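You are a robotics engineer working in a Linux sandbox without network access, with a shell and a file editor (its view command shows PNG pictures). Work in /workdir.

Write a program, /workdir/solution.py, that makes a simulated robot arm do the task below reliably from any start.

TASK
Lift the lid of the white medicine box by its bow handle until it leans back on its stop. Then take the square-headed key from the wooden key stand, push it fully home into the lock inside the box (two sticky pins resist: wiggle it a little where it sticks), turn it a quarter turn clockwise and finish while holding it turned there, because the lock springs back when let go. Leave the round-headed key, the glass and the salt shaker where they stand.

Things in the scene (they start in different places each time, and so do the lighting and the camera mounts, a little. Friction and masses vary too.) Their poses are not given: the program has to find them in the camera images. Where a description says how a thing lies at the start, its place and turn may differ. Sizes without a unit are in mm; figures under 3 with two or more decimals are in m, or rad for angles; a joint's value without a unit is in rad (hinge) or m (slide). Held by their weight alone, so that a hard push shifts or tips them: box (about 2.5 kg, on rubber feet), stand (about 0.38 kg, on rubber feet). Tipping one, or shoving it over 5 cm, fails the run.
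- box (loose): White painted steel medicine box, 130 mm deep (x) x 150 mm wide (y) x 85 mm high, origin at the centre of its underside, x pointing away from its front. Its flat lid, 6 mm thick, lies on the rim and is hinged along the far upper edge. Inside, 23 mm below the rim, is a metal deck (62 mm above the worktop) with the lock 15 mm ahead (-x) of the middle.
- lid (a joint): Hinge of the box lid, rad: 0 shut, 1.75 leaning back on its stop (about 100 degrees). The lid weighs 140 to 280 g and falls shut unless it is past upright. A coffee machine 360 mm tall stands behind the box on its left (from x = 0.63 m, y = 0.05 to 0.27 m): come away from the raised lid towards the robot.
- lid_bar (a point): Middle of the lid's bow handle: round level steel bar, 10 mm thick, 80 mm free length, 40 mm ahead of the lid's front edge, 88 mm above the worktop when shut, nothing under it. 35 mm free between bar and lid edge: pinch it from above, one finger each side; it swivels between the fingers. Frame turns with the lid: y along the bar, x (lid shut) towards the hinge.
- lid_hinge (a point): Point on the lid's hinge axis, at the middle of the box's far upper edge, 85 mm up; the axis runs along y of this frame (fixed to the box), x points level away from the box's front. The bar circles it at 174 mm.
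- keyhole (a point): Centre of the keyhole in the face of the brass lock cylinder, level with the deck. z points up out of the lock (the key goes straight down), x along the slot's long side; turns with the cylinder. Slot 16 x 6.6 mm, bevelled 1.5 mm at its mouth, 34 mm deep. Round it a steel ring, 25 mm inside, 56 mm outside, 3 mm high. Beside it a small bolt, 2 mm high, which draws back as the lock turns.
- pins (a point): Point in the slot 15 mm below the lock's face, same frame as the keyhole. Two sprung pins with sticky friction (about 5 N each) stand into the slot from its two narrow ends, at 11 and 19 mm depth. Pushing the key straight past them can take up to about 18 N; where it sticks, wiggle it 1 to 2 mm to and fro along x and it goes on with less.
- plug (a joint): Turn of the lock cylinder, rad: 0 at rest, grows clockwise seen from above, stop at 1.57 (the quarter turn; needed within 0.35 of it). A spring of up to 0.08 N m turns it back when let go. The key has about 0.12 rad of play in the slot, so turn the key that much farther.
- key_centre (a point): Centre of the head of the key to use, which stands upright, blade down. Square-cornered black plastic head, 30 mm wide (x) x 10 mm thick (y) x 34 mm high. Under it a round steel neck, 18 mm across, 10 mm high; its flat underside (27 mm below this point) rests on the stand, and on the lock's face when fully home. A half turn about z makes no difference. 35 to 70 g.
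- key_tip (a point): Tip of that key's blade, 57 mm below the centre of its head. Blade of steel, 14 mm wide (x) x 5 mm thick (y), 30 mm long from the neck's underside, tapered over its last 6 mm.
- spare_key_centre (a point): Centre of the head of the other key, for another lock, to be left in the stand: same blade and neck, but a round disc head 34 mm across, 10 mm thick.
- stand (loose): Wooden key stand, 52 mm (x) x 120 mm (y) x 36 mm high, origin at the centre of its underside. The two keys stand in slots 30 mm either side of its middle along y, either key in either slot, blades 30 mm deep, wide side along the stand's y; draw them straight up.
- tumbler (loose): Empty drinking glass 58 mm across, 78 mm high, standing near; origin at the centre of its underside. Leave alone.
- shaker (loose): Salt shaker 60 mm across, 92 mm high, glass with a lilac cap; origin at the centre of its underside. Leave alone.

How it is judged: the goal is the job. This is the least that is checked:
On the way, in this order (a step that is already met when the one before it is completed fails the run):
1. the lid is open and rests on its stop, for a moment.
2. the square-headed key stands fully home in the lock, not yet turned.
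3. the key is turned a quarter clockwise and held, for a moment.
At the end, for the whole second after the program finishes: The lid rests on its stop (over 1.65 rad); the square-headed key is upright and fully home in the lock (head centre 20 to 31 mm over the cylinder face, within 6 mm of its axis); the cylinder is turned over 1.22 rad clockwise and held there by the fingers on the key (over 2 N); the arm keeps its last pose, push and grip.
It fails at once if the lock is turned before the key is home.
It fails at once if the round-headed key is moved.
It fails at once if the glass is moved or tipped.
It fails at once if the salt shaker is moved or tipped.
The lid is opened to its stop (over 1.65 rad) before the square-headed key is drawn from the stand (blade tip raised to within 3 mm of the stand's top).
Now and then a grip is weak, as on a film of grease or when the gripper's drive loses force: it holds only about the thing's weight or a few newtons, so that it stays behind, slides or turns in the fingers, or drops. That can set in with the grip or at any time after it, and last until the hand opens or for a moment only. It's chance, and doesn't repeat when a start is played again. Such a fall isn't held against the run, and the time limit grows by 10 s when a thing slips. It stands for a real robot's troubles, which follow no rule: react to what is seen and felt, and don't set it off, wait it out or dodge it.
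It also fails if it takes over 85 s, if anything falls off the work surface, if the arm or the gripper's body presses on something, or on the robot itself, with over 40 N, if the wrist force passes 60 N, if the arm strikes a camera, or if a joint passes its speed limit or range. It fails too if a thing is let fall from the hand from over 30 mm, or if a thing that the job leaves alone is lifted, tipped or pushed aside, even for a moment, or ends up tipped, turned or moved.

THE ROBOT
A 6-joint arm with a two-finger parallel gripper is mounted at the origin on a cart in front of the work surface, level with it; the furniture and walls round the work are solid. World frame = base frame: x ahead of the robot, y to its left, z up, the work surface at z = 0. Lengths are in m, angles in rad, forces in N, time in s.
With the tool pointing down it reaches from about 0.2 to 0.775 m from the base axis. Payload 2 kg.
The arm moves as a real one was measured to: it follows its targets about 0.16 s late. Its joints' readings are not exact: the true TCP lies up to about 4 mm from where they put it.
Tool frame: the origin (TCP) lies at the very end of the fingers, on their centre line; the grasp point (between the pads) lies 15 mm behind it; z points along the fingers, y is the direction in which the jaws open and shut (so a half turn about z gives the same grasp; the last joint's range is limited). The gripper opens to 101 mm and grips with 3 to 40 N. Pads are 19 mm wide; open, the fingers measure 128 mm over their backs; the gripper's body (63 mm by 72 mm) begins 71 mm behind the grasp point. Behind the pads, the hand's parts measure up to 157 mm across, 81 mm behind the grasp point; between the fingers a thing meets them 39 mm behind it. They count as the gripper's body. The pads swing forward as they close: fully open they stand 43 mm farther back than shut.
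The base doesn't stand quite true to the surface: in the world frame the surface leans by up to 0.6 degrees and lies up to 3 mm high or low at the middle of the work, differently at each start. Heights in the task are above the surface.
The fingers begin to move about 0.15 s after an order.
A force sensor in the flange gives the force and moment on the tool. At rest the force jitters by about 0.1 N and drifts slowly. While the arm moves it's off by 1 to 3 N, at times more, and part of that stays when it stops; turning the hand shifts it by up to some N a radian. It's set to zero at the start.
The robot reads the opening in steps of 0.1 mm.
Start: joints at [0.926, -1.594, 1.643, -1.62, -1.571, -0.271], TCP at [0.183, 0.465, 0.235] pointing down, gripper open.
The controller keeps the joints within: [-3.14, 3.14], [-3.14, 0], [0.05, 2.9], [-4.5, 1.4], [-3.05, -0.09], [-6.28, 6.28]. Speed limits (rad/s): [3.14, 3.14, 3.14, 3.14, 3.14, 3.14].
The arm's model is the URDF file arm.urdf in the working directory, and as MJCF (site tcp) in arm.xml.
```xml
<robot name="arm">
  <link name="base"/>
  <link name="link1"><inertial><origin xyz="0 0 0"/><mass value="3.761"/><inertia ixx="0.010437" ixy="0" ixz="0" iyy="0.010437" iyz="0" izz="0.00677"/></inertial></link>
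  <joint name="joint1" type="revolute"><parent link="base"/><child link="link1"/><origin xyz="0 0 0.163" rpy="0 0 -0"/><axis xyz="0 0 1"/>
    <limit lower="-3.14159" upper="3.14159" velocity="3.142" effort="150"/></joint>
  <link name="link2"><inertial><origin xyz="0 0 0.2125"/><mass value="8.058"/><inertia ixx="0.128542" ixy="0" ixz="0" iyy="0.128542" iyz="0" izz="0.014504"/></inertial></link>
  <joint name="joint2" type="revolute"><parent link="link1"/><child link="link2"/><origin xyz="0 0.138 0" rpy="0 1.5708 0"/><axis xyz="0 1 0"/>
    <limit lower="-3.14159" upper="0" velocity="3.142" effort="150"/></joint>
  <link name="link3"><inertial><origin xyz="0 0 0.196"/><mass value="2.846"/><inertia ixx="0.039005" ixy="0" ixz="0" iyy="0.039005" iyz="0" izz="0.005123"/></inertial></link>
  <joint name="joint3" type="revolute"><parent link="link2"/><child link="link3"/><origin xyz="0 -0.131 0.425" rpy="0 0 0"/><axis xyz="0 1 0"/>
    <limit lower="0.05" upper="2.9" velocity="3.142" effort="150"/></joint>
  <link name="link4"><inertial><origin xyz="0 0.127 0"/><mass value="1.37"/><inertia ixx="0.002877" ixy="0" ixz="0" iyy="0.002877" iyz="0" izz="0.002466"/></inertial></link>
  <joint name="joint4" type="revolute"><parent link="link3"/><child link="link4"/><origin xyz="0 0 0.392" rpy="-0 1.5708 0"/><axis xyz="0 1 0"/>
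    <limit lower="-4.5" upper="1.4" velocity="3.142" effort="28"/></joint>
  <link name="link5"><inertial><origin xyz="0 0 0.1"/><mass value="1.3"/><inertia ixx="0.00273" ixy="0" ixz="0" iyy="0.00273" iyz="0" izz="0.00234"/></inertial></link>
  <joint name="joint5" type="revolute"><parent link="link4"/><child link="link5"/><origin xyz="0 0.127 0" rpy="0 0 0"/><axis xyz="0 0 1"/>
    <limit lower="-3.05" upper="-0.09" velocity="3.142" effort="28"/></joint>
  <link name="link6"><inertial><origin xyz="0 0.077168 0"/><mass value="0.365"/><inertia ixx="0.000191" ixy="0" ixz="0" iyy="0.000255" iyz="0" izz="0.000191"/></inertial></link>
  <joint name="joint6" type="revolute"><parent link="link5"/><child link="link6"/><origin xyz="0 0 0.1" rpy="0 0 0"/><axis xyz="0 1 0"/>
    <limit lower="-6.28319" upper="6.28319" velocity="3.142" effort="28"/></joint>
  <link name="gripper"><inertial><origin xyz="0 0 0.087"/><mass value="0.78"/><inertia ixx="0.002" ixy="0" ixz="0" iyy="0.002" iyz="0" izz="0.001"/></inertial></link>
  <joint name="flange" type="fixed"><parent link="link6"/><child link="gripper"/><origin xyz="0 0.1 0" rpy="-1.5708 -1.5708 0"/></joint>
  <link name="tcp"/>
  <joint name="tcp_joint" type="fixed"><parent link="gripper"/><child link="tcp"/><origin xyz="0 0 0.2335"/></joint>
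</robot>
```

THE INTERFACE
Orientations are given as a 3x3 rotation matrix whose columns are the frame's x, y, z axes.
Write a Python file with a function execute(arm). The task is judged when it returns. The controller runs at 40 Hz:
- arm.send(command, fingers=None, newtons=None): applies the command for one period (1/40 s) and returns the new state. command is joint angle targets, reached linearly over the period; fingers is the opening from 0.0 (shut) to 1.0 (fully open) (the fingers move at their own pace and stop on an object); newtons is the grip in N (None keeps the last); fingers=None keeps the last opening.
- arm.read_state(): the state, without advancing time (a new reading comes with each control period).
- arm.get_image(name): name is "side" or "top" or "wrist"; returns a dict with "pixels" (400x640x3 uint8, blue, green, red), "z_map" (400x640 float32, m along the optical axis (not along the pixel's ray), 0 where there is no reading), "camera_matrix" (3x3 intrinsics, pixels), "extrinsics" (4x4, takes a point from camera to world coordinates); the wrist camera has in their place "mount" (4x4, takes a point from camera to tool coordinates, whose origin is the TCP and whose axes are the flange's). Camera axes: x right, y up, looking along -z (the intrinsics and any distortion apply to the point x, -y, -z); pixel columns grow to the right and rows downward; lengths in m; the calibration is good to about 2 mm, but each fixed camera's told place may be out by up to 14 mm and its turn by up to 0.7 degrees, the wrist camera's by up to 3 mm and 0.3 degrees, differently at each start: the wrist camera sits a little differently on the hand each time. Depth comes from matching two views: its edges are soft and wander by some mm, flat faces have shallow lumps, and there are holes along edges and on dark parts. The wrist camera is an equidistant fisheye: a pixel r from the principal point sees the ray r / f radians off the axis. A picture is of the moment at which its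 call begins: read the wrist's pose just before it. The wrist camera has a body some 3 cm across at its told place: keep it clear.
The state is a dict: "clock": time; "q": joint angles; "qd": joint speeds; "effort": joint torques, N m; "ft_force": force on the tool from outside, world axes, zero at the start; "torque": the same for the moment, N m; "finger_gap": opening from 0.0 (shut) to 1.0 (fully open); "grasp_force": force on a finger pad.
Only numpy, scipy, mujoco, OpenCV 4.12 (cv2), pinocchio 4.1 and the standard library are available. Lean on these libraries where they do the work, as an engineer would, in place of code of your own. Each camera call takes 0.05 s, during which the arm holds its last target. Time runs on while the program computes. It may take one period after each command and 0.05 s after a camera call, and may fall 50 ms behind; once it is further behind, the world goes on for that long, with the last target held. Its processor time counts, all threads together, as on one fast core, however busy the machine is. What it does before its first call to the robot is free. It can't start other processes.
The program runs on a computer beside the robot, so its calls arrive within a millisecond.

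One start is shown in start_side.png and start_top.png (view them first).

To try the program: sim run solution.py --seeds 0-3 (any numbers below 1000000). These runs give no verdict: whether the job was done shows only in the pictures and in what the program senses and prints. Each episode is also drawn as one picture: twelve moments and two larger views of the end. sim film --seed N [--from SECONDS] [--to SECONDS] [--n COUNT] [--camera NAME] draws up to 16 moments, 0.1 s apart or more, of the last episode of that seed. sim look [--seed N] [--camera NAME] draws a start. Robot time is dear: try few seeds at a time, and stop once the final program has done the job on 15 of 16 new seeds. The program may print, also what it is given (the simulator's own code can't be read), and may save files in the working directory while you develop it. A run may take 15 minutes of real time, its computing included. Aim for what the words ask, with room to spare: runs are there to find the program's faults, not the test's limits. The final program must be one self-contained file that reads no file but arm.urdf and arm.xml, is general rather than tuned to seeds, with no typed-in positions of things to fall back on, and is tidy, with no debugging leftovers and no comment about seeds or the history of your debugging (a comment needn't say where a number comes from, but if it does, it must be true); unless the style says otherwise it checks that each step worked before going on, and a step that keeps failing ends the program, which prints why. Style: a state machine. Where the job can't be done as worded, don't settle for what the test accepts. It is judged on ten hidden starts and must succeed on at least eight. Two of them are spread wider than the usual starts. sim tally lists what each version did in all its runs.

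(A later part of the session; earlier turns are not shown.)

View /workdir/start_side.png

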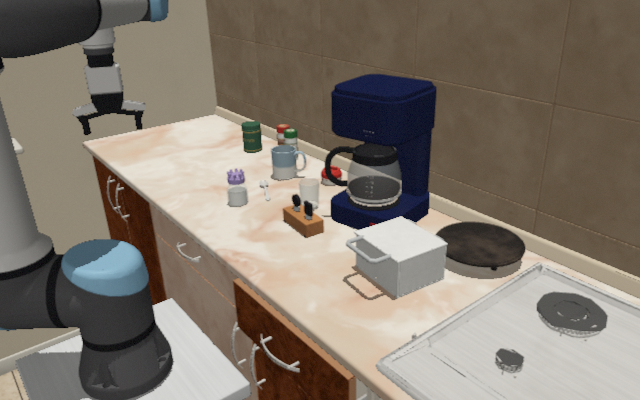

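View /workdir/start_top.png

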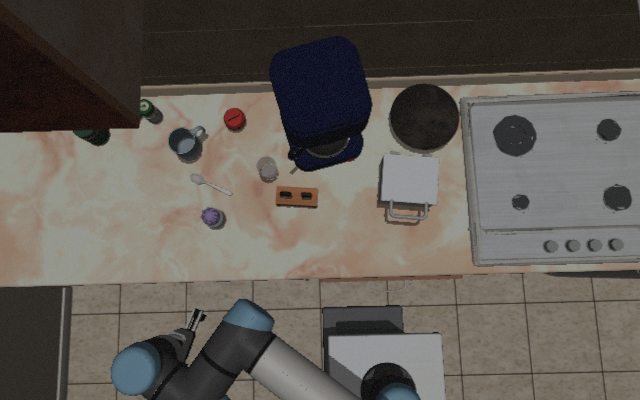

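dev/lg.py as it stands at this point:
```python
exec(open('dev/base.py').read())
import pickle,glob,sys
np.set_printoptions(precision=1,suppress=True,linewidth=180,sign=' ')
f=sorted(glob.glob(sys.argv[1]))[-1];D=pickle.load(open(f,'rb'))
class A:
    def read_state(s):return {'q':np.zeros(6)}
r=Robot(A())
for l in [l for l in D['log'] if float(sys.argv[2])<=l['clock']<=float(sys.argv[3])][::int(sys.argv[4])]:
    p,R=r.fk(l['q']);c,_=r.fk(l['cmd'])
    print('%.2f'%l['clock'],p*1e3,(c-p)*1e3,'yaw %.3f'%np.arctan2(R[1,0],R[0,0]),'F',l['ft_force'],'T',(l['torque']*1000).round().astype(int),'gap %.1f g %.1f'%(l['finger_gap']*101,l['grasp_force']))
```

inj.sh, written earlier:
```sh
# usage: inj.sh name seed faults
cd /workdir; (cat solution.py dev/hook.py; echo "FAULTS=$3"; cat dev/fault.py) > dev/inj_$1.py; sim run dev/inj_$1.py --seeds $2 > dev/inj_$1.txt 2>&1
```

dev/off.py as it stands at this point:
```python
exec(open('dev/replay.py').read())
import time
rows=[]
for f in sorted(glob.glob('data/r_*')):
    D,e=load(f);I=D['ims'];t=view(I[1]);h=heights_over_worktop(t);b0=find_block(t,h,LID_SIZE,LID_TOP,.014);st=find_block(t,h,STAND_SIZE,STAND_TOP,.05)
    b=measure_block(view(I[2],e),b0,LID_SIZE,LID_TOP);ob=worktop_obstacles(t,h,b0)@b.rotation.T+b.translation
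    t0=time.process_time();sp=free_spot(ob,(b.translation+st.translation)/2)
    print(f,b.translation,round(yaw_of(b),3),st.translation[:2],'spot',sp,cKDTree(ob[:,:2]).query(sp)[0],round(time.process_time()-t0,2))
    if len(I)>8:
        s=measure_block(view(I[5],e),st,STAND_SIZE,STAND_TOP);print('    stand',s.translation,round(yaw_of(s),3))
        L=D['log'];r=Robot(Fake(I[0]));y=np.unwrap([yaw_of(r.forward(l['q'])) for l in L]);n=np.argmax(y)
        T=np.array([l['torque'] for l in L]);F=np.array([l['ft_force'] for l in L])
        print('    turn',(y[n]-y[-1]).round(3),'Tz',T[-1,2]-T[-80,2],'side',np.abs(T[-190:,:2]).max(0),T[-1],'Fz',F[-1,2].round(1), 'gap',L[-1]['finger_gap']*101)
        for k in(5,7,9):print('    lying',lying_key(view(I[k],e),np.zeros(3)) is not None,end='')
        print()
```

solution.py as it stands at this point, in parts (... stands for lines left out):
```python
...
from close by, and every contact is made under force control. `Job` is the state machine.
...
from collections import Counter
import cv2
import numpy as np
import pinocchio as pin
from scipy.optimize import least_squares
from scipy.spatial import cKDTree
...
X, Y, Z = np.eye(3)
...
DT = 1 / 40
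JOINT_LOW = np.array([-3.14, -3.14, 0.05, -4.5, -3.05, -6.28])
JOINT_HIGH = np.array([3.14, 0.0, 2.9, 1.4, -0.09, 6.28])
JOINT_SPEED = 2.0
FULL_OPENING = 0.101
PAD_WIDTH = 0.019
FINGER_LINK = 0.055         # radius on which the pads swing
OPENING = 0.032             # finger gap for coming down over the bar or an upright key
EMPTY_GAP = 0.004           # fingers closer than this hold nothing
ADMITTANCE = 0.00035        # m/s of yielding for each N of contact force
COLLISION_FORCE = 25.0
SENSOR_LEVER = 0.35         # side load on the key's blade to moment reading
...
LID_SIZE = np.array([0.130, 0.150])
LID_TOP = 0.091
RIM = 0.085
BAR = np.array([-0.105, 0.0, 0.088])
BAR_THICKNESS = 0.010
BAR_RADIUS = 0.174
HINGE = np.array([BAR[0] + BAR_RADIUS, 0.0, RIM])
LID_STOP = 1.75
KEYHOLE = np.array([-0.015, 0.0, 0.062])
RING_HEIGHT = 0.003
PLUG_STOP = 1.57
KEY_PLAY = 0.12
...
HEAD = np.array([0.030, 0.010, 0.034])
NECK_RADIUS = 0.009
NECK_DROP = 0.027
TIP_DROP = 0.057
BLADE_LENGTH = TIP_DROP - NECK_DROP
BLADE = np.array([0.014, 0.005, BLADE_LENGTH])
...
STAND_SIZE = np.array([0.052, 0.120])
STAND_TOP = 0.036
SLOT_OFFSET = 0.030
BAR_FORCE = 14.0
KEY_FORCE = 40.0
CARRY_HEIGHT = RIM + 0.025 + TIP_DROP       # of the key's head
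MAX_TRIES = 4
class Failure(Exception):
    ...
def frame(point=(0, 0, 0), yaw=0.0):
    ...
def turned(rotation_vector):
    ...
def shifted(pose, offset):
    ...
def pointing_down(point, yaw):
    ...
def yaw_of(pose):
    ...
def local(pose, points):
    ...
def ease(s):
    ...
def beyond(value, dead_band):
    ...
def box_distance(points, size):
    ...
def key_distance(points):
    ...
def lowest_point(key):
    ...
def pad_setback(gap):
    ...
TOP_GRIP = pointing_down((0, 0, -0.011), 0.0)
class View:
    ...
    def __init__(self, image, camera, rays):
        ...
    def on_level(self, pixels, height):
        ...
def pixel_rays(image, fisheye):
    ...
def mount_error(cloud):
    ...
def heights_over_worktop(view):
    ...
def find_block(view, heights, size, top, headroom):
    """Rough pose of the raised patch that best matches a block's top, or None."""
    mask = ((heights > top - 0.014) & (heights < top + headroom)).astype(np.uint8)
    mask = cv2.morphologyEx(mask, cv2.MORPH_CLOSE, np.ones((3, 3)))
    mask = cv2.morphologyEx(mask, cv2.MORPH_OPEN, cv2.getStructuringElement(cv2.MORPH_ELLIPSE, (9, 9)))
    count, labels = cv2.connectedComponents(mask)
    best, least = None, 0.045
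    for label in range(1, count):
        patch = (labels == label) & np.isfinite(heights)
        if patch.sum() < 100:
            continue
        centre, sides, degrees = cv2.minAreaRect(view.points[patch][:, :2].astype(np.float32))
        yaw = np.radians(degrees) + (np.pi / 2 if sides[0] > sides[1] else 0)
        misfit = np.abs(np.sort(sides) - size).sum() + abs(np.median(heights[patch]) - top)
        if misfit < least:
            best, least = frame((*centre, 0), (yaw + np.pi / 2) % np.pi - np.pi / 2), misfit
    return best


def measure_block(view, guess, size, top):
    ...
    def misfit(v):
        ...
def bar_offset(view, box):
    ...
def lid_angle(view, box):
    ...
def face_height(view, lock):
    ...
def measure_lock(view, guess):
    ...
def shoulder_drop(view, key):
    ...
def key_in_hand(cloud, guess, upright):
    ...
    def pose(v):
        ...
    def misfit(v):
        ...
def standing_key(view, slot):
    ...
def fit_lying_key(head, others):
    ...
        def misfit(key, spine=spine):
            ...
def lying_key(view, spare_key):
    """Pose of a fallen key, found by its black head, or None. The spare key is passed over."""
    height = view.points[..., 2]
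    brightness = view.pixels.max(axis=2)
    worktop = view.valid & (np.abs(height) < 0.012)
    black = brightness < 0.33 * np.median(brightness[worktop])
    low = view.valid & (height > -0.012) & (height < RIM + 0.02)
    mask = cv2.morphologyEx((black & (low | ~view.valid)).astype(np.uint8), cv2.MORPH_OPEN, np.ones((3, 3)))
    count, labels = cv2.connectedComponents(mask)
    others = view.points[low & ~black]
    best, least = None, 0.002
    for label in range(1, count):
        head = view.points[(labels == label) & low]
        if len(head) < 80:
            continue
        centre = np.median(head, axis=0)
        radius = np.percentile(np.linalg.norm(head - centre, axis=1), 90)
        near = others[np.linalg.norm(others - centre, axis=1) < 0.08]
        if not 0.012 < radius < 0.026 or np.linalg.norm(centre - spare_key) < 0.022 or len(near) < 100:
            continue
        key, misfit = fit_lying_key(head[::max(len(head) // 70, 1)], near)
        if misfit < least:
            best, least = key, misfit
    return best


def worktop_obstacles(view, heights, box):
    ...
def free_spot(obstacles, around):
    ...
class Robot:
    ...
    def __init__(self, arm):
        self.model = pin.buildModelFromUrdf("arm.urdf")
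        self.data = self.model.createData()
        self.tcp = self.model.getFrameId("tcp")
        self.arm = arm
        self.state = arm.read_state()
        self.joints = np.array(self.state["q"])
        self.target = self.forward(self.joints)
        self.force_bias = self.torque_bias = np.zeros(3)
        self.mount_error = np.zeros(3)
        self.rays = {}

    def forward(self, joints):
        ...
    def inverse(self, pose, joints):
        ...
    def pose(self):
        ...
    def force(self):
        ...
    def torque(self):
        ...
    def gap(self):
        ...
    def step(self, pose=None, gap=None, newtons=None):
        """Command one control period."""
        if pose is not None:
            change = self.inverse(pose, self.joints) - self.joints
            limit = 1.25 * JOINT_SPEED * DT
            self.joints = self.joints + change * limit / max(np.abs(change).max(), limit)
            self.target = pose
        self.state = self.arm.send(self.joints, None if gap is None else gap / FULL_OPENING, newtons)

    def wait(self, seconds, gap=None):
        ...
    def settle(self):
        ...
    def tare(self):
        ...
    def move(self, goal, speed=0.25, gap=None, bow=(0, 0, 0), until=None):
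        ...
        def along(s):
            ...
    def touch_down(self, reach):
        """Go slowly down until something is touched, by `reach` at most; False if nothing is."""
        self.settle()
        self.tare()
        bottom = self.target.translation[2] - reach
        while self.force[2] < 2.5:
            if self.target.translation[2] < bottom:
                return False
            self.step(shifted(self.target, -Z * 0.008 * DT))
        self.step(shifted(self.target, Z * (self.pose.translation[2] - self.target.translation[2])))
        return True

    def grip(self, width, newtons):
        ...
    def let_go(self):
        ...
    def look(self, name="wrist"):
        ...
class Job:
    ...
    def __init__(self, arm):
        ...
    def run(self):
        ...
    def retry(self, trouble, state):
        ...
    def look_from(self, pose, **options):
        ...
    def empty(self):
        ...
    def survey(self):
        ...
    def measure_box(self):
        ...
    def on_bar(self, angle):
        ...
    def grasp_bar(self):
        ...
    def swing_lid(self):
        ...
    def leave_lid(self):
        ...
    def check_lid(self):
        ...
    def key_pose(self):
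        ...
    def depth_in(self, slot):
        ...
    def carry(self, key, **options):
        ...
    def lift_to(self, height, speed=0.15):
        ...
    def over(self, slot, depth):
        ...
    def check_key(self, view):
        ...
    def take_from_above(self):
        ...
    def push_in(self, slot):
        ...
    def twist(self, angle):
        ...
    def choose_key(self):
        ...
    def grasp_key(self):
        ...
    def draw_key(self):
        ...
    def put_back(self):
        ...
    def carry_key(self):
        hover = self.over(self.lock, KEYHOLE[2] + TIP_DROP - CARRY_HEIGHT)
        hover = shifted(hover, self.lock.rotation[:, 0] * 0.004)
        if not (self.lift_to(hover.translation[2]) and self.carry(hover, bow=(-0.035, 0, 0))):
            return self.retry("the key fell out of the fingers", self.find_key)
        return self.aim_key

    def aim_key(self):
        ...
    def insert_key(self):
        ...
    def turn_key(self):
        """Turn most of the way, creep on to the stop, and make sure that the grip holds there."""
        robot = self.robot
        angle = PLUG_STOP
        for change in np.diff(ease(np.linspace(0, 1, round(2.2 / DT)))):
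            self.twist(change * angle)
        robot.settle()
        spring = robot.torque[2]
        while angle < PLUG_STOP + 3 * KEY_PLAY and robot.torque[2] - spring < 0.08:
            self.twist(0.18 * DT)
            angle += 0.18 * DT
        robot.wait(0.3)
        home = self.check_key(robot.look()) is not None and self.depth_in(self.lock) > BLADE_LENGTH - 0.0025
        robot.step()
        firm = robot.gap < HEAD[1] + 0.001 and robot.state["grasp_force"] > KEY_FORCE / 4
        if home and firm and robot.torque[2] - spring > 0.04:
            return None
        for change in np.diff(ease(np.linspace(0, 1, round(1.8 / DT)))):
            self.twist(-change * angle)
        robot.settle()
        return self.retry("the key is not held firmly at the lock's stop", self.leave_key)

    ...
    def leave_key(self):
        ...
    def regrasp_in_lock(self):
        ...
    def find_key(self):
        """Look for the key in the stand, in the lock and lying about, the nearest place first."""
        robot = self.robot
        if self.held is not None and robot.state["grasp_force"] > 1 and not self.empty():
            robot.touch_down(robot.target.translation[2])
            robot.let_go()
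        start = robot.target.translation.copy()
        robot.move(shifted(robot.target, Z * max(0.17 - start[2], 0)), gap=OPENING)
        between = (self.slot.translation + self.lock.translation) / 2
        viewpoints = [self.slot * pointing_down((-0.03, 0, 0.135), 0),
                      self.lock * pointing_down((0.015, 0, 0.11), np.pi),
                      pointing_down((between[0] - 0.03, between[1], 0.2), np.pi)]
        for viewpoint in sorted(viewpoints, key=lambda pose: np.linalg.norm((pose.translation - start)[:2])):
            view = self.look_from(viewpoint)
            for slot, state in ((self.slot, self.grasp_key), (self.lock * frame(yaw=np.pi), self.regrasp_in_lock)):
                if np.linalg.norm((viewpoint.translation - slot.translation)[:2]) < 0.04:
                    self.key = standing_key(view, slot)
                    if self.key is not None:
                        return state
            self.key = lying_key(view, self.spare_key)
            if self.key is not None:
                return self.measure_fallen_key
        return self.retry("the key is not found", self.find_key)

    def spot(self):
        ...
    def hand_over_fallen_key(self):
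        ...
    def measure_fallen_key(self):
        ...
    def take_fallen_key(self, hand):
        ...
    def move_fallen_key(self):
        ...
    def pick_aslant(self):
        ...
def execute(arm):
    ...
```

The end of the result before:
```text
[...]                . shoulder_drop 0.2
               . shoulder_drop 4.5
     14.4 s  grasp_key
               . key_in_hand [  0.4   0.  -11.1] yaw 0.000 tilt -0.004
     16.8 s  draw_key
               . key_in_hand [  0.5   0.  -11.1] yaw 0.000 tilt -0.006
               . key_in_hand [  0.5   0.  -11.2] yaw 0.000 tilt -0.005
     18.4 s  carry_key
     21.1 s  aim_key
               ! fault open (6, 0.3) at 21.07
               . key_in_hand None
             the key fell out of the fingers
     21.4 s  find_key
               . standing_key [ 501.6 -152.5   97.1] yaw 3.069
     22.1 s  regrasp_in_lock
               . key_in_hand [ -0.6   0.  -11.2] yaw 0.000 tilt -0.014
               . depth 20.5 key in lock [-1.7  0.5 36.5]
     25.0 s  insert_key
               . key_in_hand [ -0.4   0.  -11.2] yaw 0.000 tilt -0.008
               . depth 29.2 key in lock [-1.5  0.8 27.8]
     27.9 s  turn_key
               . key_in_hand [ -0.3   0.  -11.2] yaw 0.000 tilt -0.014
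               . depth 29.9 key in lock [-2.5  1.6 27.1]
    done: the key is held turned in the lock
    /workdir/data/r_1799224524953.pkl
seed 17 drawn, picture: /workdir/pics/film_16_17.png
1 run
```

```bash
cd /workdir; sim film --seed 11 --from 19 --to 64 --n 16; python3 dev/lg.py 'data/r_1799224478867*' 23 47.2 10 | cut -c1-150
```

```bash
cd /workdir; python3 - <<'E'
exec(open('dev/replay.py').read())
D,e=load('data/r_1799224478867.pkl');I=[i for i in D['ims'] if 20<i['s']['clock']<63]
print([round(i['s']['clock'],1) for i in I]);I=[i['pixels'] for i in I]+[np.zeros((400,640,3),'uint8')]*9
cv2.imwrite('m.png',np.vstack([np.hstack(I[i:i+3]) for i in(0,3,6)]))
E
```

View /workdir/m.png

```text
picture: /workdir/pics/part_0_11.png
23.02 [ 377.5  145.   125.5] [-0.4  0.2 -0.5] yaw -3.141 F [ 1.4  1.4  0.6] T [ -1  21 -15] gap 31.9 g 0.0
23.57 [ 377.   145.2  125. ] [-0. -0. -0.] yaw -3.141 F [ 2.3  1.1  0.5] T [-13  13  -9] gap 31.9 g 0.0
23.82 [ 376.9  145.1  124.7] [-0.3 -0.2 -0.5] yaw -3.067 F [ 1.8  2.1  0.4] T [ -4  25 -12] gap 46.0 g 0.0
24.07 [ 376.2  144.7  123.5] [-0.6 -0.4 -1. ] yaw -2.755 F [ 2.5  2.7 -0.1] T [ -7   4 -15] gap 46.0 g 0.0
24.32 [ 375.3  144.1  121.8] [-0.5 -0.3 -1. ] yaw -2.294 F [ 0.7  3.1  0.8] T [-19  17   0] gap 46.0 g 0.0
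24.57 [ 374.5  143.6  120.4] [-0.2 -0.2 -0.4] yaw -1.942 F [ 1.1  3.1  0.9] T [-21   2  11] gap 46.0 g 0.0
24.82 [ 374.3  143.5  120. ] [-0. -0. -0.] yaw -1.833 F [ 0.2  2.7 -0. ] T [-9  4 13] gap 46.0 g 0.0
25.07 [ 374.3  143.4  120. ] [-0.  0.  0.] yaw -1.824 F [ 1.1  2.9 -0. ] T [-11   2  12] gap 46.0 g 0.0
25.32 [ 374.3  143.4  120. ] [ 0.  -0.  -0.1] yaw -1.824 F [ 0.7  2.4 -0.1] T [-10  12   9] gap 46.0 g 0.0
25.57 [ 374.3  143.5  118.7] [-0.  -0.  -3.3] yaw -1.824 F [ 0.1  2.7  0.7] T [-17   8  -4] gap 46.0 g 0.0
25.82 [ 374.4  143.5  110.4] [-0.1 -0.  -9.1] yaw -1.824 F [ 0.2  2.8  0.8] T [-13   0   8] gap 46.0 g 0.0
26.07 [ 374.4  143.4   92.5] [ -0.1  -0.  -14.4] yaw -1.824 F [ 0.3  3.3  0.7] T [-19   3  13] gap 46.0 g 0.0
26.32 [ 374.5  143.5   67. ] [ -0.2  -0.  -16.8] yaw -1.824 F [ 0.1  2.6  1.5] T [-34   2   1] gap 46.0 g 0.0
26.57 [ 374.4  143.5   39.3] [ -0.2  -0.  -15.5] yaw -1.824 F [ 0.4  2.9  0.5] T [-17   3  11] gap 46.0 g 0.0
26.82 [ 374.3  143.4   15.7] [ -0.1   0.  -10.8] yaw -1.824 F [ 0.4  3.   1. ] T [-32   2   8] gap 46.0 g 0.0
27.07 [ 374.2  143.4    0.7] [ 0.   0.  -4.8] yaw -1.824 F [ 0.3  2.8  0.6] T [-20  -6   6] gap 46.0 g 0.0
27.32 [374.2 143.4  -4.8] [ 0.   0.  -0.7] yaw -1.824 F [ 0.5  3.   0.9] T [-19  -4  -3] gap 46.0 g 0.0
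27.57 [374.3 143.4  -5.5] [-0.  0. -0.] yaw -1.824 F [ 0.5  2.6  0.4] T [-15   8   8] gap 46.0 g 0.0
27.82 [374.3 143.4  -6. ] [-0.   0.  -1.1] yaw -1.824 F [ 0.4  2.6  0.7] T [-10   6  16] gap 46.0 g 0.0
28.07 [374.3 143.4  -7.9] [ 0.  -0.  -1.2] yaw -1.824 F [ 0.   3.3  1.7] T [-18   5  10] gap 46.0 g 0.0
28.32 [374.3 143.4  -9.9] [ 0.   0.  -1.2] yaw -1.824 F [-0.2  3.1  1.6] T [-29   2  11] gap 46.0 g 0.0
28.57 [374.4 143.4 -11.6] [-0.2  0.   0.2] yaw -1.824 F [-10.5   3.   22.5] T [-362 2769  -76] gap 46.1 g 10.8
28.82 [374.3 143.4  -8.6] [-0.  -0.   1.5] yaw -1.824 F [ 0.2  3.1  0.9] T [-13   9  13] gap 46.0 g 0.0
29.07 [374.3 143.4  -7.2] [-0.   0.   0.1] yaw -1.824 F [ 0.2  2.4  0.4] T [-14   4  -2] gap 46.0 g 0.0
29.32 [374.3 143.4  -7.1] [ 0.  0.  0.] yaw -1.824 F [-0.3  2.5  0.8] T [-10   4  -3] gap 46.0 g 0.0
29.57 [374.3 143.5  -7.1] [-0. -0.  0.] yaw -1.824 F [ 0.   2.4  0.3] T [-6  2 -2] gap 35.7 g 0.0
29.82 [374.3 143.5  -7.1] [ 0. -0.  0.] yaw -1.824 F [ 0.   2.4  0.7] T [ 0 -8  3] gap 30.9 g 0.0
30.07 [374.5 143.4  -6.9] [-0.3  0.  -0.3] yaw -1.824 F [-1.7  2.8  6.3] T [-76 474 -11] gap 28.6 g 35.0
30.32 [374.4 143.5  -6.6] [-0.2  0.   5. ] yaw -1.824 F [-0.2  2.9 -0.1] T [ -7 -22   0] gap 28.6 g 35.9
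30.57 [ 374.1  143.4   16.5] [  0.1   0.   34.7] yaw -1.824 F [ 0.6  3.5 -1.4] T [-10  15  11] gap 28.6 g 35.9
30.82 [ 375.1  143.5   77.2] [-0.9 -0.  31.1] yaw -1.824 F [-0.2  2.7  0.3] T [-5  4  5] gap 28.6 g 35.9
31.07 [ 374.7  143.5  112.8] [-0.4 -0.   3.8] yaw -1.824 F [ 0.2  2.7 -0.1] T [-16  11   6] gap 28.6 g 35.9
31.32 [ 374.7  143.2  116.4] [ 1.3 -0.6  0.2] yaw -1.836 F [ 0.1  3.  -0.5] T [-12  12   6] gap 28.6 g 35.9
31.57 [ 378.2  141.6  116.6] [ 4.3 -2.   0.1] yaw -1.925 F [ 0.   3.1 -0.4] T [-5 23  3] gap 28.6 g 35.9
31.82 [ 387.1  137.6  116.6] [ 7.8 -3.5  0. ] yaw -2.146 F [-0.   3.3 -0.3] T [-11  28   0] gap 28.6 g 35.9
32.07 [ 401.5  131.1  116.6] [10.6 -4.9 -0. ] yaw -2.505 F [ 0.9  2.9 -0.6] T [ -9  26 -12] gap 28.6 g 35.9
32.32 [ 420.   122.7  116.6] [12.2 -5.6 -0. ] yaw -2.966 F [ 1.4  1.4 -0.8] T [-1 17 -5] gap 28.6 g 35.9
32.57 [ 440.2  113.5  116.6] [12.  -5.5 -0. ] yaw 2.814 F [ 0.8  1.6 -0.2] T [-5 12 -2] gap 28.6 g 35.9
32.82 [ 459.2  104.9  116.6] [10.2 -4.6  0. ] yaw 2.339 F [ 1.3  0.3 -0.8] T [ -3   6 -14] gap 28.6 g 35.9
33.07 [ 474.6   97.9  116.6] [ 7.1 -3.2  0. ] yaw 1.956 F [-0.3  0.4 -0.1] T [ -6 -11   1] gap 28.6 g 35.9
33.32 [ 484.6   93.3  116.6] [ 3.7 -1.7  0. ] yaw 1.706 F [ 0.7 -0.1 -0.3] T [ -6 -13   5] gap 28.6 g 35.9
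33.57 [ 489.1   91.3  116.6] [ 0.9 -0.4  0.1] yaw 1.594 F [-0.1 -0.5 -0.2] T [  2 -10   4] gap 28.6 g 35.9
33.82 [ 490.    90.9  116.3] [ 0. -0. -3.] yaw 1.572 F [ 0.  -0.1  0.1] T [ 14   3   3] gap 28.6 g 35.9
34.07 [ 490.3   90.9  103.8] [ -0.2   0.  -18.9] yaw 1.571 F [ 0.1 -0.5  0. ] T [ 11   9   1] gap 28.6 g 35.9
34.32 [ 490.4   90.8   66.4] [ -0.4   0.  -27.2] yaw 1.571 F [-0.1 -0.1  0.5] T [13  9 -1] gap 28.6 g 35.9
34.57 [ 490.1   90.9   24.7] [ -0.1   0.  -16.7] yaw 1.571 F [ 0.4  0.6 -0.3] T [  9  11 -14] gap 28.6 g 35.9
34.82 [ 489.9   90.9    5.3] [ 0.1 -0.  -2.2] yaw 1.571 F [ 0.9  0.2  0.1] T [ 16  15 -11] gap 28.6 g 35.9
35.07 [ 490.    90.9    3.2] [ 0.   0.  -0.1] yaw 1.571 F [ 0.7 -0.2  0.6] T [ 9 -2 -7] gap 28.6 g 35.9
35.32 [ 490.    90.9    3. ] [ 0.  -0.  -0.8] yaw 1.571 F [ 0.6  0.   0.5] T [  8  12   4] gap 28.6 g 35.9
35.57 [ 490.    90.9    1.3] [ 0.  -0.  -1.2] yaw 1.571 F [ 0.5  0.3 -0. ] T [  9   6 -11] gap 28.6 g 35.9
35.82 [490.   90.9  -0.7] [ 0.1 -0.  -1.2] yaw 1.571 F [ 0.6 -0.2  0.6] T [ 6 -7 -3] gap 28.6 g 35.9
36.07 [490.   90.9  -2.7] [ 0.1 -0.  -1.2] yaw 1.571 F [ 0.4 -0.1  0.2] T [14 11 -2] gap 28.6 g 35.9
36.32 [490.   90.9  -4.7] [ 0.  -0.  -1.2] yaw 1.571 F [ 0.2 -0.1 -0.2] T [ 7  3  1] gap 28.6 g 35.9
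36.57 [490.2  90.8  -6.2] [-0.2  0.   0.2] yaw 1.571 F [-2.2  0.1  7.8] T [  54  733    2] gap 28.6 g 36.9
36.82 [490.   90.9  -6.1] [-0.  0.  0.] yaw 1.571 F [ 0.4 -0.7  0.6] T [ 4  7 -3] gap 45.8 g 0.0
37.07 [490.   90.9  -6. ] [-0.   0.   0.8] yaw 1.571 F [ 0.4 -0.4  0.2] T [10  4 -8] gap 46.6 g 0.0
37.32 [ 489.9   90.9    9.5] [ 0.2 -0.  22.2] yaw 1.571 F [-0.   0.2 -0.1] T [ 6  7 -2] gap 46.6 g 0.0
37.57 [ 490.1   90.9   34. ] [-0.1  0.  15.9] yaw 1.571 F [ 0.3  0.4 -0.3] T [ 0 15 -6] gap 46.6 g 0.0
37.82 [ 490.5   90.8   72.1] [-0.4  0.  21.3] yaw 1.571 F [ 0.5 -0.1  0.5] T [ 8 -1 -3] gap 46.6 g 0.0
38.07 [ 490.3   90.8   92.8] [ 0.  -0.   1.8] yaw 1.575 F [ 0.3  0.1 -0. ] T [-7 -4 -9] gap 41.5 g 0.0
38.32 [ 490.8   90.6   96.1] [ 1.1 -0.4  3.2] yaw 1.681 F [ 0.8 -0.  -0.2] T [  4  -4 -13] gap 31.9 g 0.0
38.57 [ 493.1   89.8  102.6] [ 2.  -0.7  5.4] yaw 2.009 F [ 1.   0.1 -0.4] T [15  6 -5] gap 31.9 g 0.0
38.82 [ 496.5   88.6  111.9] [ 2.  -0.7  5.5] yaw 2.478 F [ 2.   1.6  0.4] T [ -3  13 -21] gap 31.9 g 0.0
39.07 [ 499.5   87.5  120.1] [ 1.2 -0.4  3.4] yaw 2.894 F [ 1.5  0.6  0.4] T [-2  4 -9] gap 31.9 g 0.0
39.32 [ 500.9   87.   124.3] [ 0.2 -0.1  0.7] yaw 3.104 F [ 2.   2.   0.5] T [-10  10 -15] gap 31.9 g 0.0
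39.57 [ 501.2   86.9  125. ] [ 0. -0.  0.] yaw 3.139 F [ 1.5  1.5  0.1] T [ 2  9 -8] gap 31.9 g 0.0
40.19 [ 501.2   86.9  125. ] [-0.  0. -0.] yaw -3.141 F [ 1.4  1.5  0.1] T [-15  11 -19] gap 31.9 g 0.0
40.44 [ 500.3   86.8  124.6] [-0.9  0.8 -0.6] yaw -3.043 F [ 2.   0.6 -0.2] T [-24 -17 -10] gap 46.0 g 0.0
40.69 [ 496.4   86.9  121.6] [-0.7  2.   0.2] yaw -2.612 F [ 3.1  3.3  0.3] T [ 477 -359   31] gap 46.0 g 0.0
40.94 [ 492.8   87.9  119.1] [ 0.3  1.8  1.1] yaw -2.006 F [ 1.6  6.  -0.8] T [1218 -187    6] gap 46.0 g 0.0
41.19 [ 492.3   89.9  119.5] [ 0.3  0.1  0.5] yaw -1.609 F [ 0.2  4.9 -2.8] T [1385   58  -20] gap 46.0 g 0.0
41.44 [ 492.6   90.   120. ] [ 0. -0.  0.] yaw -1.555 F [ 0.2  4.7 -2.1] T [ 1346    31    12] gap 46.0 g 0.0
41.69 [ 492.6   89.9  120. ] [ 0. -0. -0.] yaw -1.552 F [-0.2  4.5 -2. ] T [ 1340    32    19] gap 46.0 g 0.0
41.94 [ 492.7   90.   119.4] [-0.  -0.  -2.2] yaw -1.552 F [-0.1  4.8 -1.3] T [ 1322    34    22] gap 46.0 g 0.0
42.19 [ 492.7   90.   113. ] [-0.1 -0.  -8.3] yaw -1.553 F [-0.1  4.6 -1.5] T [ 1314    40    26] gap 46.0 g 0.0
42.44 [ 492.7   90.    96.1] [ -0.1  -0.  -14.1] yaw -1.553 F [ 0.2  5.  -1.7] T [ 1312    29    25] gap 46.0 g 0.0
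42.69 [ 492.7   90.    70.9] [ -0.1  -0.1 -16.8] yaw -1.552 F [-0.3  4.9 -1.9] T [ 1329    40    30] gap 46.0 g 0.0
42.94 [ 492.7   90.    43.5] [ -0.1  -0.  -15. ] yaw -1.552 F [-0.8  4.8 -1.2] T [ 1335    29    21] gap 46.0 g 0.0
43.19 [ 492.6   90.    21.1] [ 0.  -0.  -9.5] yaw -1.552 F [-0.4  5.2 -2.2] T [ 1367    33    30] gap 46.0 g 0.0
43.44 [ 492.6   89.9    8.7] [ 0.   0.  -3.1] yaw -1.552 F [-0.5  4.6 -2.1] T [ 1354    37     7] gap 46.0 g 0.0
43.69 [ 492.6   89.9    5.4] [ 0.   0.  -0.2] yaw -1.552 F [-0.4  4.8 -1.9] T [ 1339    33    25] gap 46.0 g 0.0
43.94 [ 492.6   90.     5.2] [-0.  -0.  -0.6] yaw -1.552 F [-0.3  5.2 -1.5] T [ 1328    30    24] gap 46.0 g 0.0
44.19 [ 492.6   90.     3.8] [-0.  -0.  -1.2] yaw -1.552 F [-0.6  4.8 -1.5] T [ 1339    29    16] gap 46.0 g 0.0
44.44 [ 492.6   89.9    1.8] [-0.   0.  -1.2] yaw -1.552 F [-0.6  5.1 -2.1] T [ 1343    33    11] gap 46.0 g 0.0
44.69 [492.7  89.9  -0.1] [-0.   0.  -1.2] yaw -1.552 F [-0.5  5.   0.4] T [867  60 -68] gap 46.0 g 1.0
44.94 [ 492.6   90.     0.7] [ 0.  -0.   2.2] yaw -1.552 F [-0.2  4.8 -2.6] T [ 1350    37    24] gap 46.0 g 0.0
45.19 [ 492.6   90.     2.7] [-0.  -0.   0.1] yaw -1.552 F [-0.6  4.8 -3. ] T [ 1334    38    15] gap 46.0 g 0.0
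45.44 [ 492.6   90.     2.9] [ 0. -0.  0.] yaw -1.552 F [-0.4  4.8 -3. ] T [ 1338    43    25] gap 46.0 g 0.0
45.69 [ 492.6   89.9    2.9] [ 0. -0.  0.] yaw -1.552 F [-0.4  4.7 -3. ] T [ 1341    39    23] gap 35.7 g 0.0
45.94 [ 492.6   89.9    2.9] [ 0.  0.  0.] yaw -1.552 F [-0.6  4.5 -3.1] T [1351   43   -4] gap 30.9 g 0.0
46.19 [ 492.8   89.9    3.1] [-0.2  0.  -0.2] yaw -1.553 F [-1.   5.5 -0. ] T [687 107 -82] gap 28.3 g 35.7
46.44 [ 492.6   89.9    3.7] [ 0.1  0.   9.9] yaw -1.552 F [-0.5  5.1 -4.2] T [ 1589    54    17] gap 28.3 g 35.7
46.69 [ 492.7   90.    35.2] [-0.1 -0.1 23.8] yaw -1.552 F [ 0.   5.3 -2.8] T [ 1448    40    20] gap 28.3 g 35.7
46.94 [ 492.8   90.    59.2] [-0.2 -0.1  1.6] yaw -1.553 F [-0.8  5.2 -2.7] T [ 1443    39    10] gap 28.3 g 35.7
```

```text
[21.7, 23.1, 39.7, 47.2, 49.9, 58.2, 62.1]
```

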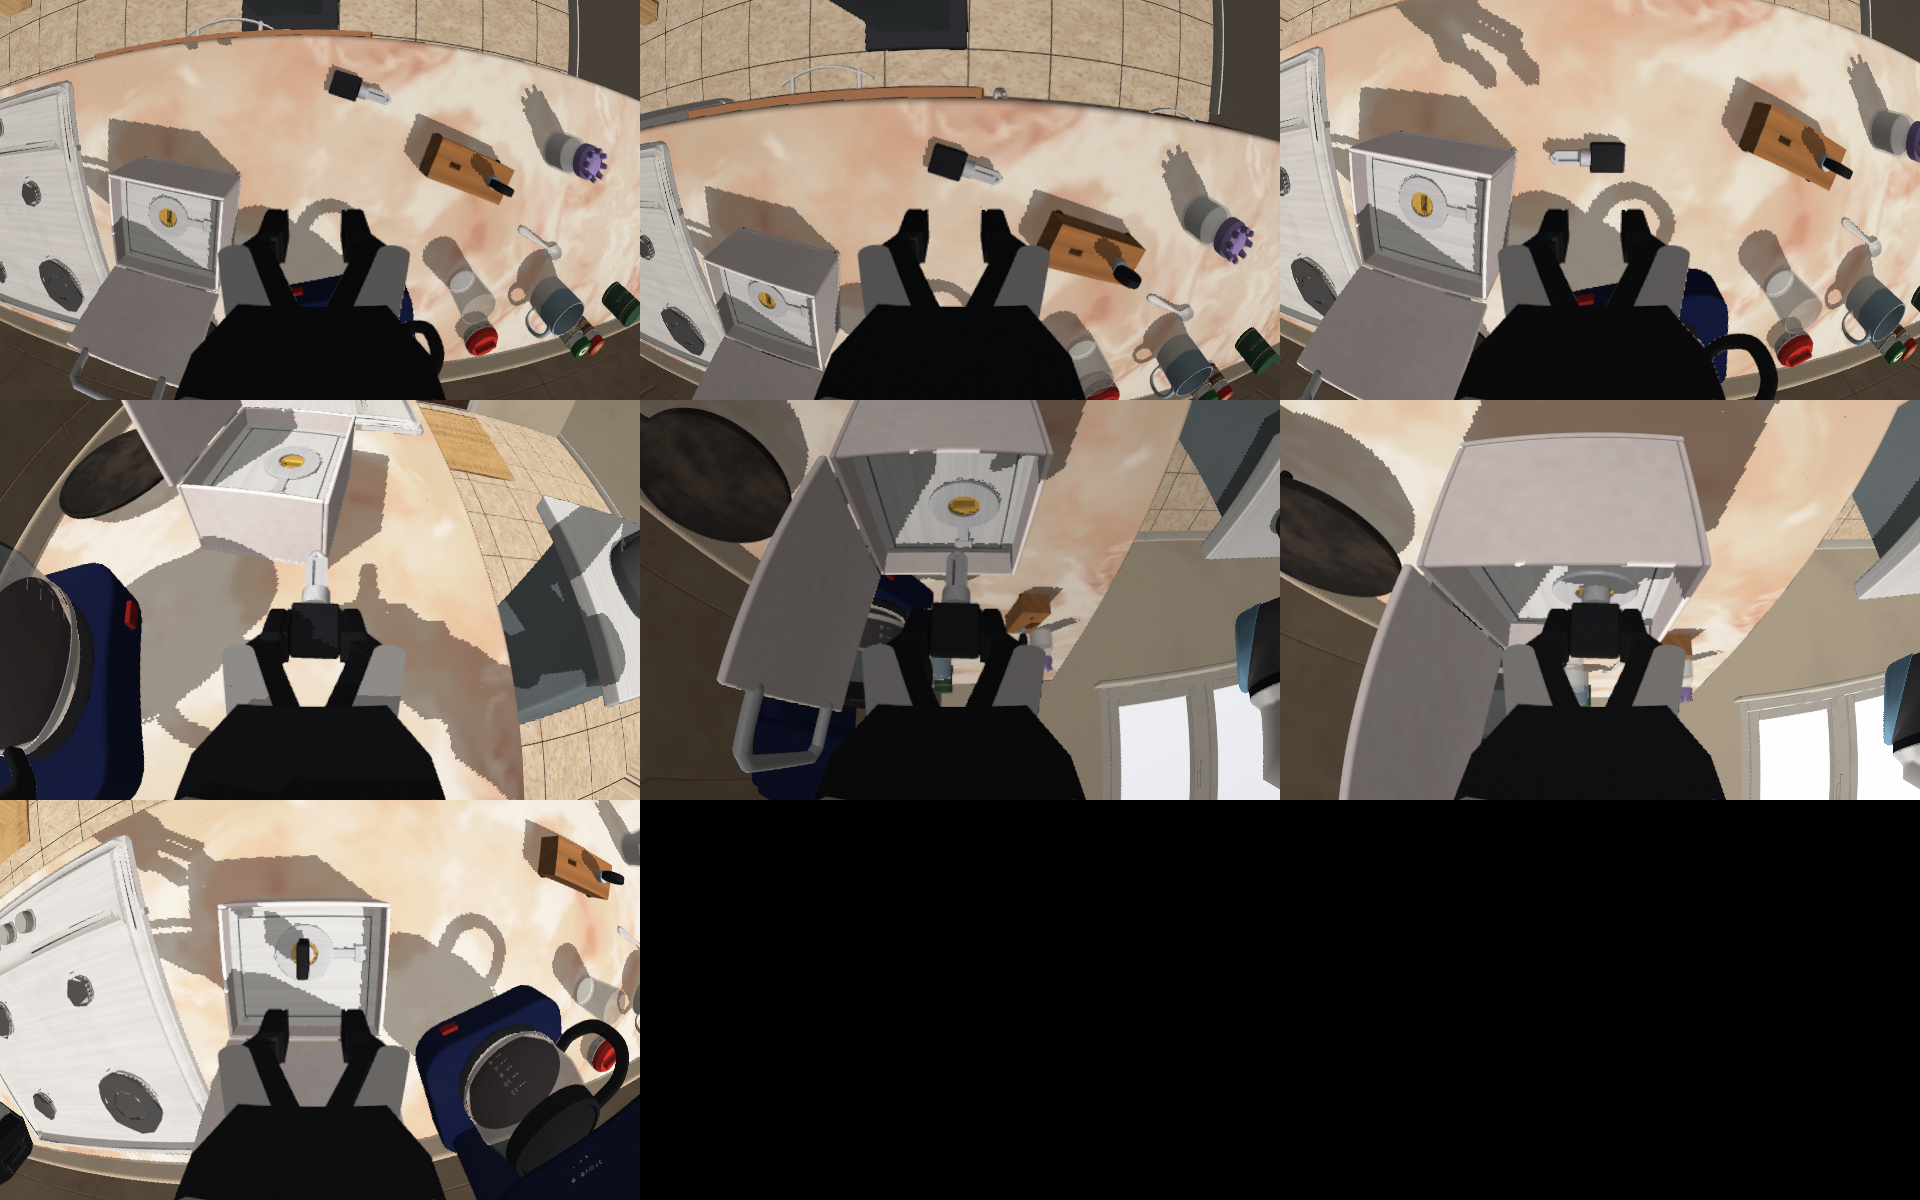

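```bash
cd /workdir; python3 - <<'E'
s=open('solution.py').read()
def rep(a,b):
    global s
    assert s.count(a)==1,(s.count(a),a); s=s.replace(a,b)
rep("best, least = None, 0.002\n","best, least = None, 0.0013\n")
rep("        if misfit < least:\n            best, least = key, misfit","        if misfit < least and abs(key.rotation[2, 2]) < 0.5 and lowest_point(key) > -0.012:\n            best, least = key, misfit")
rep("""        if not (self.lift_to(hover.translation[2]) and self.carry(hover, bow=(-0.035, 0, 0))):
""","""        # Pass in front of the raised lid.
        bow = X * min((hover.translation[0] - self.key_pose().translation[0]) / 2 - 0.02, 0)
        if not (self.lift_to(hover.translation[2]) and self.carry(hover, bow=bow)):
""")
rep("""        if self.held is not None and robot.state["grasp_force"] > 1 and not self.empty():
            robot.touch_down""","""        robot.wait(0.3)
        if robot.gripping and not self.empty():
            robot.touch_down""")
rep("        self.rays = {}\n","        self.gripping = False\n        self.rays = {}\n")
rep("        self.state = self.arm.send(","        if gap is not None:\n            self.gripping = gap == 0\n        self.state = self.arm.send(")
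rep("-Z * 0.008 * DT","-Z * 0.007 * DT")
open('solution.py','w').write(s)
E
bash dev/inj.sh c 20 "[('swing_lid',.6,'open',(6,.9)),('draw_key',0,'loose',2.),('turn_key',0,'weak',0)]" 
bash dev/inj.sh d 21 "[('draw_key',1.0,'open',(1.6,.06)),('insert_key',1,'weak',0)]"
bash dev/inj.sh e 22 "[('carry_key',2.05,'open',(6,.3))]"; cat dev/inj_[cde].txt | grep -v -e shoulder -e _block -e mount| cut -c1-170
```

```text
seed 20: ran (74.66 s, 0.08 s of it while the program computed)
  peaks (forces smoothed over 0.04 s; joint_speed as a share of its limit): {'wrist_N': 14.96, 'joint_speed': 0.61}
  printed:
      0.0 s  survey
      0.1 s  measure_box
      2.5 s  grasp_bar
               . bar_offset -2.6
      5.7 s  swing_lid
               ! fault open (6, 0.9) at 6.28
             the bar slipped out of the fingers
      7.5 s  leave_lid
      8.3 s  check_lid
               . lid_angle 70.6
             the lid is not on its stop
      9.2 s  measure_box
     10.2 s  grasp_bar
               . bar_offset -2.5
     13.3 s  swing_lid
     18.3 s  leave_lid
     19.2 s  check_lid
               . lid_angle 1726.8
               . measure_lock [556.7 -74.3  65.6] yaw -0.013
     20.4 s  choose_key
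     21.9 s  grasp_key
               . key_in_hand [  0.9   0.  -10.9] yaw 0.000 tilt 0.003
     24.6 s  draw_key
               ! fault loose 2.0 at 24.62
               . key_in_hand [0.9 0.  5. ] yaw 0.000 tilt 0.019
             the key slips in the fingers
     25.4 s  put_back
     26.4 s  find_key
               . standing_key [509.9 237.   64.3] yaw 1.943
     27.8 s  grasp_key
               . key_in_hand [ -0.5   0.  -11.2] yaw 0.000 tilt -0.006
     30.4 s  draw_key
               . key_in_hand [ -0.3   0.  -11.1] yaw 0.000 tilt -0.009
               . key_in_hand [ -0.4   0.  -11.1] yaw 0.000 tilt -0.004
     32.1 s  carry_key
     34.3 s  aim_key
               . key_in_hand [ -0.2   0.  -11.1] yaw 0.000 tilt -0.006
               . measure_lock [558.  -71.6  65.9] yaw -0.013
     35.7 s  insert_key
               . key_in_hand [ -0.4   0.  -11.1] yaw 0.000 tilt 0.001
               . depth 30.2 key in lock [-1.2 -0.1 26.8]
     43.0 s  turn_key
               ! fault weak 0 at 43.05
               . key_in_hand [  2.1   0.  -12.1] yaw 0.000 tilt 0.077
               . depth 29.3 key in lock [-1.4  2.3 27.5]
             the key is not held firmly at the lock's stop
     49.5 s  leave_key
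     50.5 s  find_key
               . standing_key [552.9 -70.7  92.8] yaw 3.128
     51.8 s  regrasp_in_lock
               . key_in_hand [ -1.2   0.  -11.1] yaw 0.000 tilt 0.083
               . depth 29.4 key in lock [-4.   0.8 27.4]
     54.5 s  insert_key
               . key_in_hand [ -1.3   0.  -11.1] yaw 0.000 tilt 0.080
               . depth 30.1 key in lock [-0.2 -0.  26.9]
     55.8 s  turn_key
               . key_in_hand [ -1.2   0.  -12.9] yaw 0.000 tilt 0.110
               . depth 30.0 key in lock [-1.9 -0.4 27. ]
             the key is not held firmly at the lock's stop
     62.4 s  leave_key
     63.3 s  find_key
               . standing_key [554.6 -71.3  92.6] yaw 3.128
     64.8 s  regrasp_in_lock
               . key_in_hand [ -0.4   0.  -11.3] yaw 0.000 tilt 0.046
               . depth 29.7 key in lock [-2.9  0.2 27.3]
     67.3 s  insert_key
               . key_in_hand [ -0.4   0.  -11.3] yaw 0.000 tilt 0.047
               . depth 29.8 key in lock [-3.   0.2 27.1]
     68.8 s  turn_key
               . key_in_hand [ -0.5   0.  -11.3] yaw 0.000 tilt 0.052
               . depth 29.8 key in lock [-1.8  1.1 27.1]
    done: the key is held turned in the lock
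    /workdir/data/r_1799224666598.pkl
seed 20 drawn, picture: /workdir/pics/film_17_20.png
1 run
seed 21: ran (55.85 s, 0.05 s of it while the program computed)
  peaks (forces smoothed over 0.04 s; joint_speed as a share of its limit): {'wrist_N': 15.02, 'joint_speed': 0.62}
  printed:
      0.0 s  survey
      0.1 s  measure_box
      2.3 s  grasp_bar
               . bar_offset -2.2
      5.3 s  swing_lid
     10.0 s  leave_lid
     10.8 s  check_lid
               . lid_angle 1747.9
               . measure_lock [522.2 -58.1  65.2] yaw -0.179
     12.0 s  choose_key
     13.9 s  grasp_key
               . key_in_hand [  0.5   0.  -11.1] yaw 0.000 tilt 0.014
     16.6 s  draw_key
               . key_in_hand [  0.7   0.  -11.1] yaw 0.000 tilt 0.011
               ! fault open (1.6, 0.06) at 17.57
               . key_in_hand [0.2 0.  3.5] yaw 0.000 tilt 0.026
             the key slips in the fingers
     18.1 s  put_back
               . key_in_hand [0.2 0.  3.6] yaw 0.000 tilt 0.034
     23.9 s  find_key
               . standing_key [490.8 347.1  64.4] yaw 1.236
     25.3 s  grasp_key
               . key_in_hand [ -0.1   0.  -11.8] yaw 0.000 tilt 0.012
     27.9 s  draw_key
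               . key_in_hand [ -0.2   0.  -11.8] yaw 0.000 tilt 0.012
               . key_in_hand [ -0.2   0.  -11.7] yaw 0.000 tilt 0.010
     29.5 s  carry_key
     32.5 s  aim_key
               . key_in_hand [ -0.2   0.  -11.7] yaw 0.000 tilt 0.015
               . measure_lock [522.1 -55.7  65.5] yaw -0.179
     33.8 s  insert_key
               ! fault weak 0 at 34.83
               . key_in_hand [  0.8   0.  -15.8] yaw -0.000 tilt -0.001
               . depth 30.0 key in lock [-0.5  0.  27. ]
             the key slips in the fingers
     43.1 s  leave_key
     44.0 s  find_key
               . standing_key [519.  -53.9  92.5] yaw 2.963
     45.4 s  regrasp_in_lock
               . key_in_hand [ -1.2   0.  -11.1] yaw 0.000 tilt 0.022
               . depth 30.0 key in lock [-2.1  0.9 27. ]
     48.4 s  insert_key
               . key_in_hand [ -1.3   0.  -11.1] yaw 0.000 tilt 0.041
               . depth 30.1 key in lock [-2.2  0.8 26.9]
     50.0 s  turn_key
               . key_in_hand [ -1.3   0.  -11. ] yaw -0.000 tilt 0.034
               . depth 30.1 key in lock [-1.1  0.3 26.8]
    done: the key is held turned in the lock
    /workdir/data/r_1799224754881.pkl
seed 21 drawn, picture: /workdir/pics/film_18_21.png
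1 run
seed 22: ran (72.29 s, 1.69 s of it while the program computed)
  peaks (forces smoothed over 0.04 s; joint_speed as a share of its limit): {'wrist_N': 15.9, 'joint_speed': 0.62}
  printed:
      0.0 s  survey
      0.1 s  measure_box
      2.6 s  grasp_bar
               . bar_offset -2.1
      5.8 s  swing_lid
     10.4 s  leave_lid
     11.3 s  check_lid
               . lid_angle 1735.4
               . measure_lock [ 545.4 -116.5   61.7] yaw 0.050
     12.5 s  choose_key
     14.5 s  grasp_key
               . key_in_hand [  0.    0.  -10.4] yaw 0.000 tilt -0.007
     16.9 s  draw_key
               . key_in_hand [  0.    0.  -10.4] yaw 0.000 tilt -0.006
               . key_in_hand [  0.    0.  -10.4] yaw 0.000 tilt -0.004
     18.6 s  carry_key
               ! fault open (6, 0.3) at 20.62
     21.1 s  aim_key
             the key fell out of the fingers
     21.4 s  find_key
               . standing_key None
               . fit_lying [ 377.7 -466.6   13.1] blade [ 0.83 -0.54 -0.16] up [ 0.99 -0.02  0.16] misfit 1.90 low -4.5
               . fit_lying [ 383.5 -528.6   13.8] blade [-0.98 -0.12 -0.12] up [0.99 0.09 0.12] misfit 1.83 low -3.6
               . fit_lying [ 380.4 -585.1   24.8] blade [ 0.37  0.88 -0.3 ] up [0.21 0.93 0.3 ] misfit 2.11 low 6.1
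               . fit_lying [ 507.8 -409.6   14.3] blade [ 0.23  0.93 -0.27] up [-0.08  0.96  0.27] misfit 2.01 low -2.7
               . fit_lying [571.5 -41.8  71.8] blade [-0.85 -0.45 -0.27] up [0.36 0.89 0.27] misfit 2.09 low 54.0
               . fit_lying [ 599.1 -148.8   63.5] blade [-0.84  0.52  0.18] up [ 0.54 -0.82 -0.18] misfit 0.96 low 48.2
     22.5 s  measure_fallen_key
               . fit_lying [ 382.  -525.7   13.3] blade [ 0.99 -0.02 -0.13] up [0.99 0.07 0.13] misfit 1.90 low -4.1
               . fit_lying [523.3 -47.4  71.5] blade [ 0.68 -0.67 -0.29] up [-0.25  0.92  0.29] misfit 2.26 low 53.1
               . fit_lying [ 600.3 -149.7   67.9] blade [-0.85  0.51  0.12] up [ 0.02  0.99 -0.12] misfit 0.49 low 60.6
               . fit_lying [603.8 -42.8  61.5] blade [-0.78 -0.6  -0.18] up [0.97 0.15 0.18] misfit 1.91 low 43.1
               . fit_lying [ 697.5 -678.3   15. ] blade [ 0.81  0.5  -0.29] up [-0.13  0.95  0.29] misfit 1.83 low -3.3
               . fit_lying [663.7 214.1  92.8] blade [-0.12 -0.9  -0.41] up [0.08 0.91 0.41] misfit 2.48 low 67.9
               . free_spot [501.4  75.6]
     23.9 s  move_fallen_key
               . free_spot [501.4  75.6]
             the fallen key had to be moved
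     36.6 s  measure_fallen_key
               . fit_lying [502.7  73.2   5.9] blade [-0.05 -0.99  0.12] up [-0.01  0.99 -0.12] misfit 0.65 low -1.2
               . fit_lying [484.  395.3  77.4] blade [ 0.39 -0.04 -0.92] up [ 0.39 -0.04  0.92] misfit 1.92 low 23.5
               . fit_lying [ 506.5 -397.1    4.5] blade [ 0.95 -0.25 -0.18] up [ 0.98 -0.03  0.18] misfit 1.66 low -13.6
               . fit_lying [555.6 -35.6  27.2] blade [ 0.81 -0.05 -0.58] up [0.81 0.02 0.58] misfit 1.57 low -9.0
               . fit_lying [655.8  68.8  17.6] blade [-0.54  0.61 -0.58] up [0.8  0.13 0.58] misfit 3.01 low -18.6
               . fit_lying [647.9 171.3  87.8] blade [ 0.65  0.76 -0.05] up [ 1.   -0.03  0.05] misfit 2.18 low 71.8
               . free_spot [501.4  75.6]
     38.4 s  pick_aslant
               . key_in_hand [-5.   0.  -7.2] yaw 1.571 tilt -0.708
     46.3 s  carry_key
     49.0 s  aim_key
               . key_in_hand [-4.9  0.  -7.1] yaw 1.571 tilt -0.710
               . measure_lock [ 543.8 -114.9   62. ] yaw 0.050
     50.3 s  insert_key
               . key_in_hand [-4.8  0.  -7. ] yaw 1.571 tilt -0.709
               . depth 30.6 key in lock [-1.   0.1 26.4]
             the key is held too aslant to be turned
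     58.0 s  leave_key
     58.9 s  find_key
               . standing_key [ 540.5 -115.2   88.5] yaw -3.092
     62.1 s  regrasp_in_lock
               . key_in_hand [ -1.4   0.  -10.9] yaw 0.000 tilt 0.070
               . depth 30.2 key in lock [-1.9 -0.2 26.7]
     64.9 s  insert_key
               . key_in_hand [ -1.3   0.  -10.9] yaw 0.000 tilt 0.071
               . depth 30.8 key in lock [ 0.5 -0.2 26.2]
     66.4 s  turn_key
               . key_in_hand [ -1.6   0.  -10.9] yaw 0.000 tilt 0.078
               . depth 30.5 key in lock [ 0.4 -0.5 26.5]
    done: the key is held turned in the lock
    /workdir/data/r_1799224864843.pkl
seed 22 drawn, picture: /workdir/pics/film_19_22.png
1 run
```

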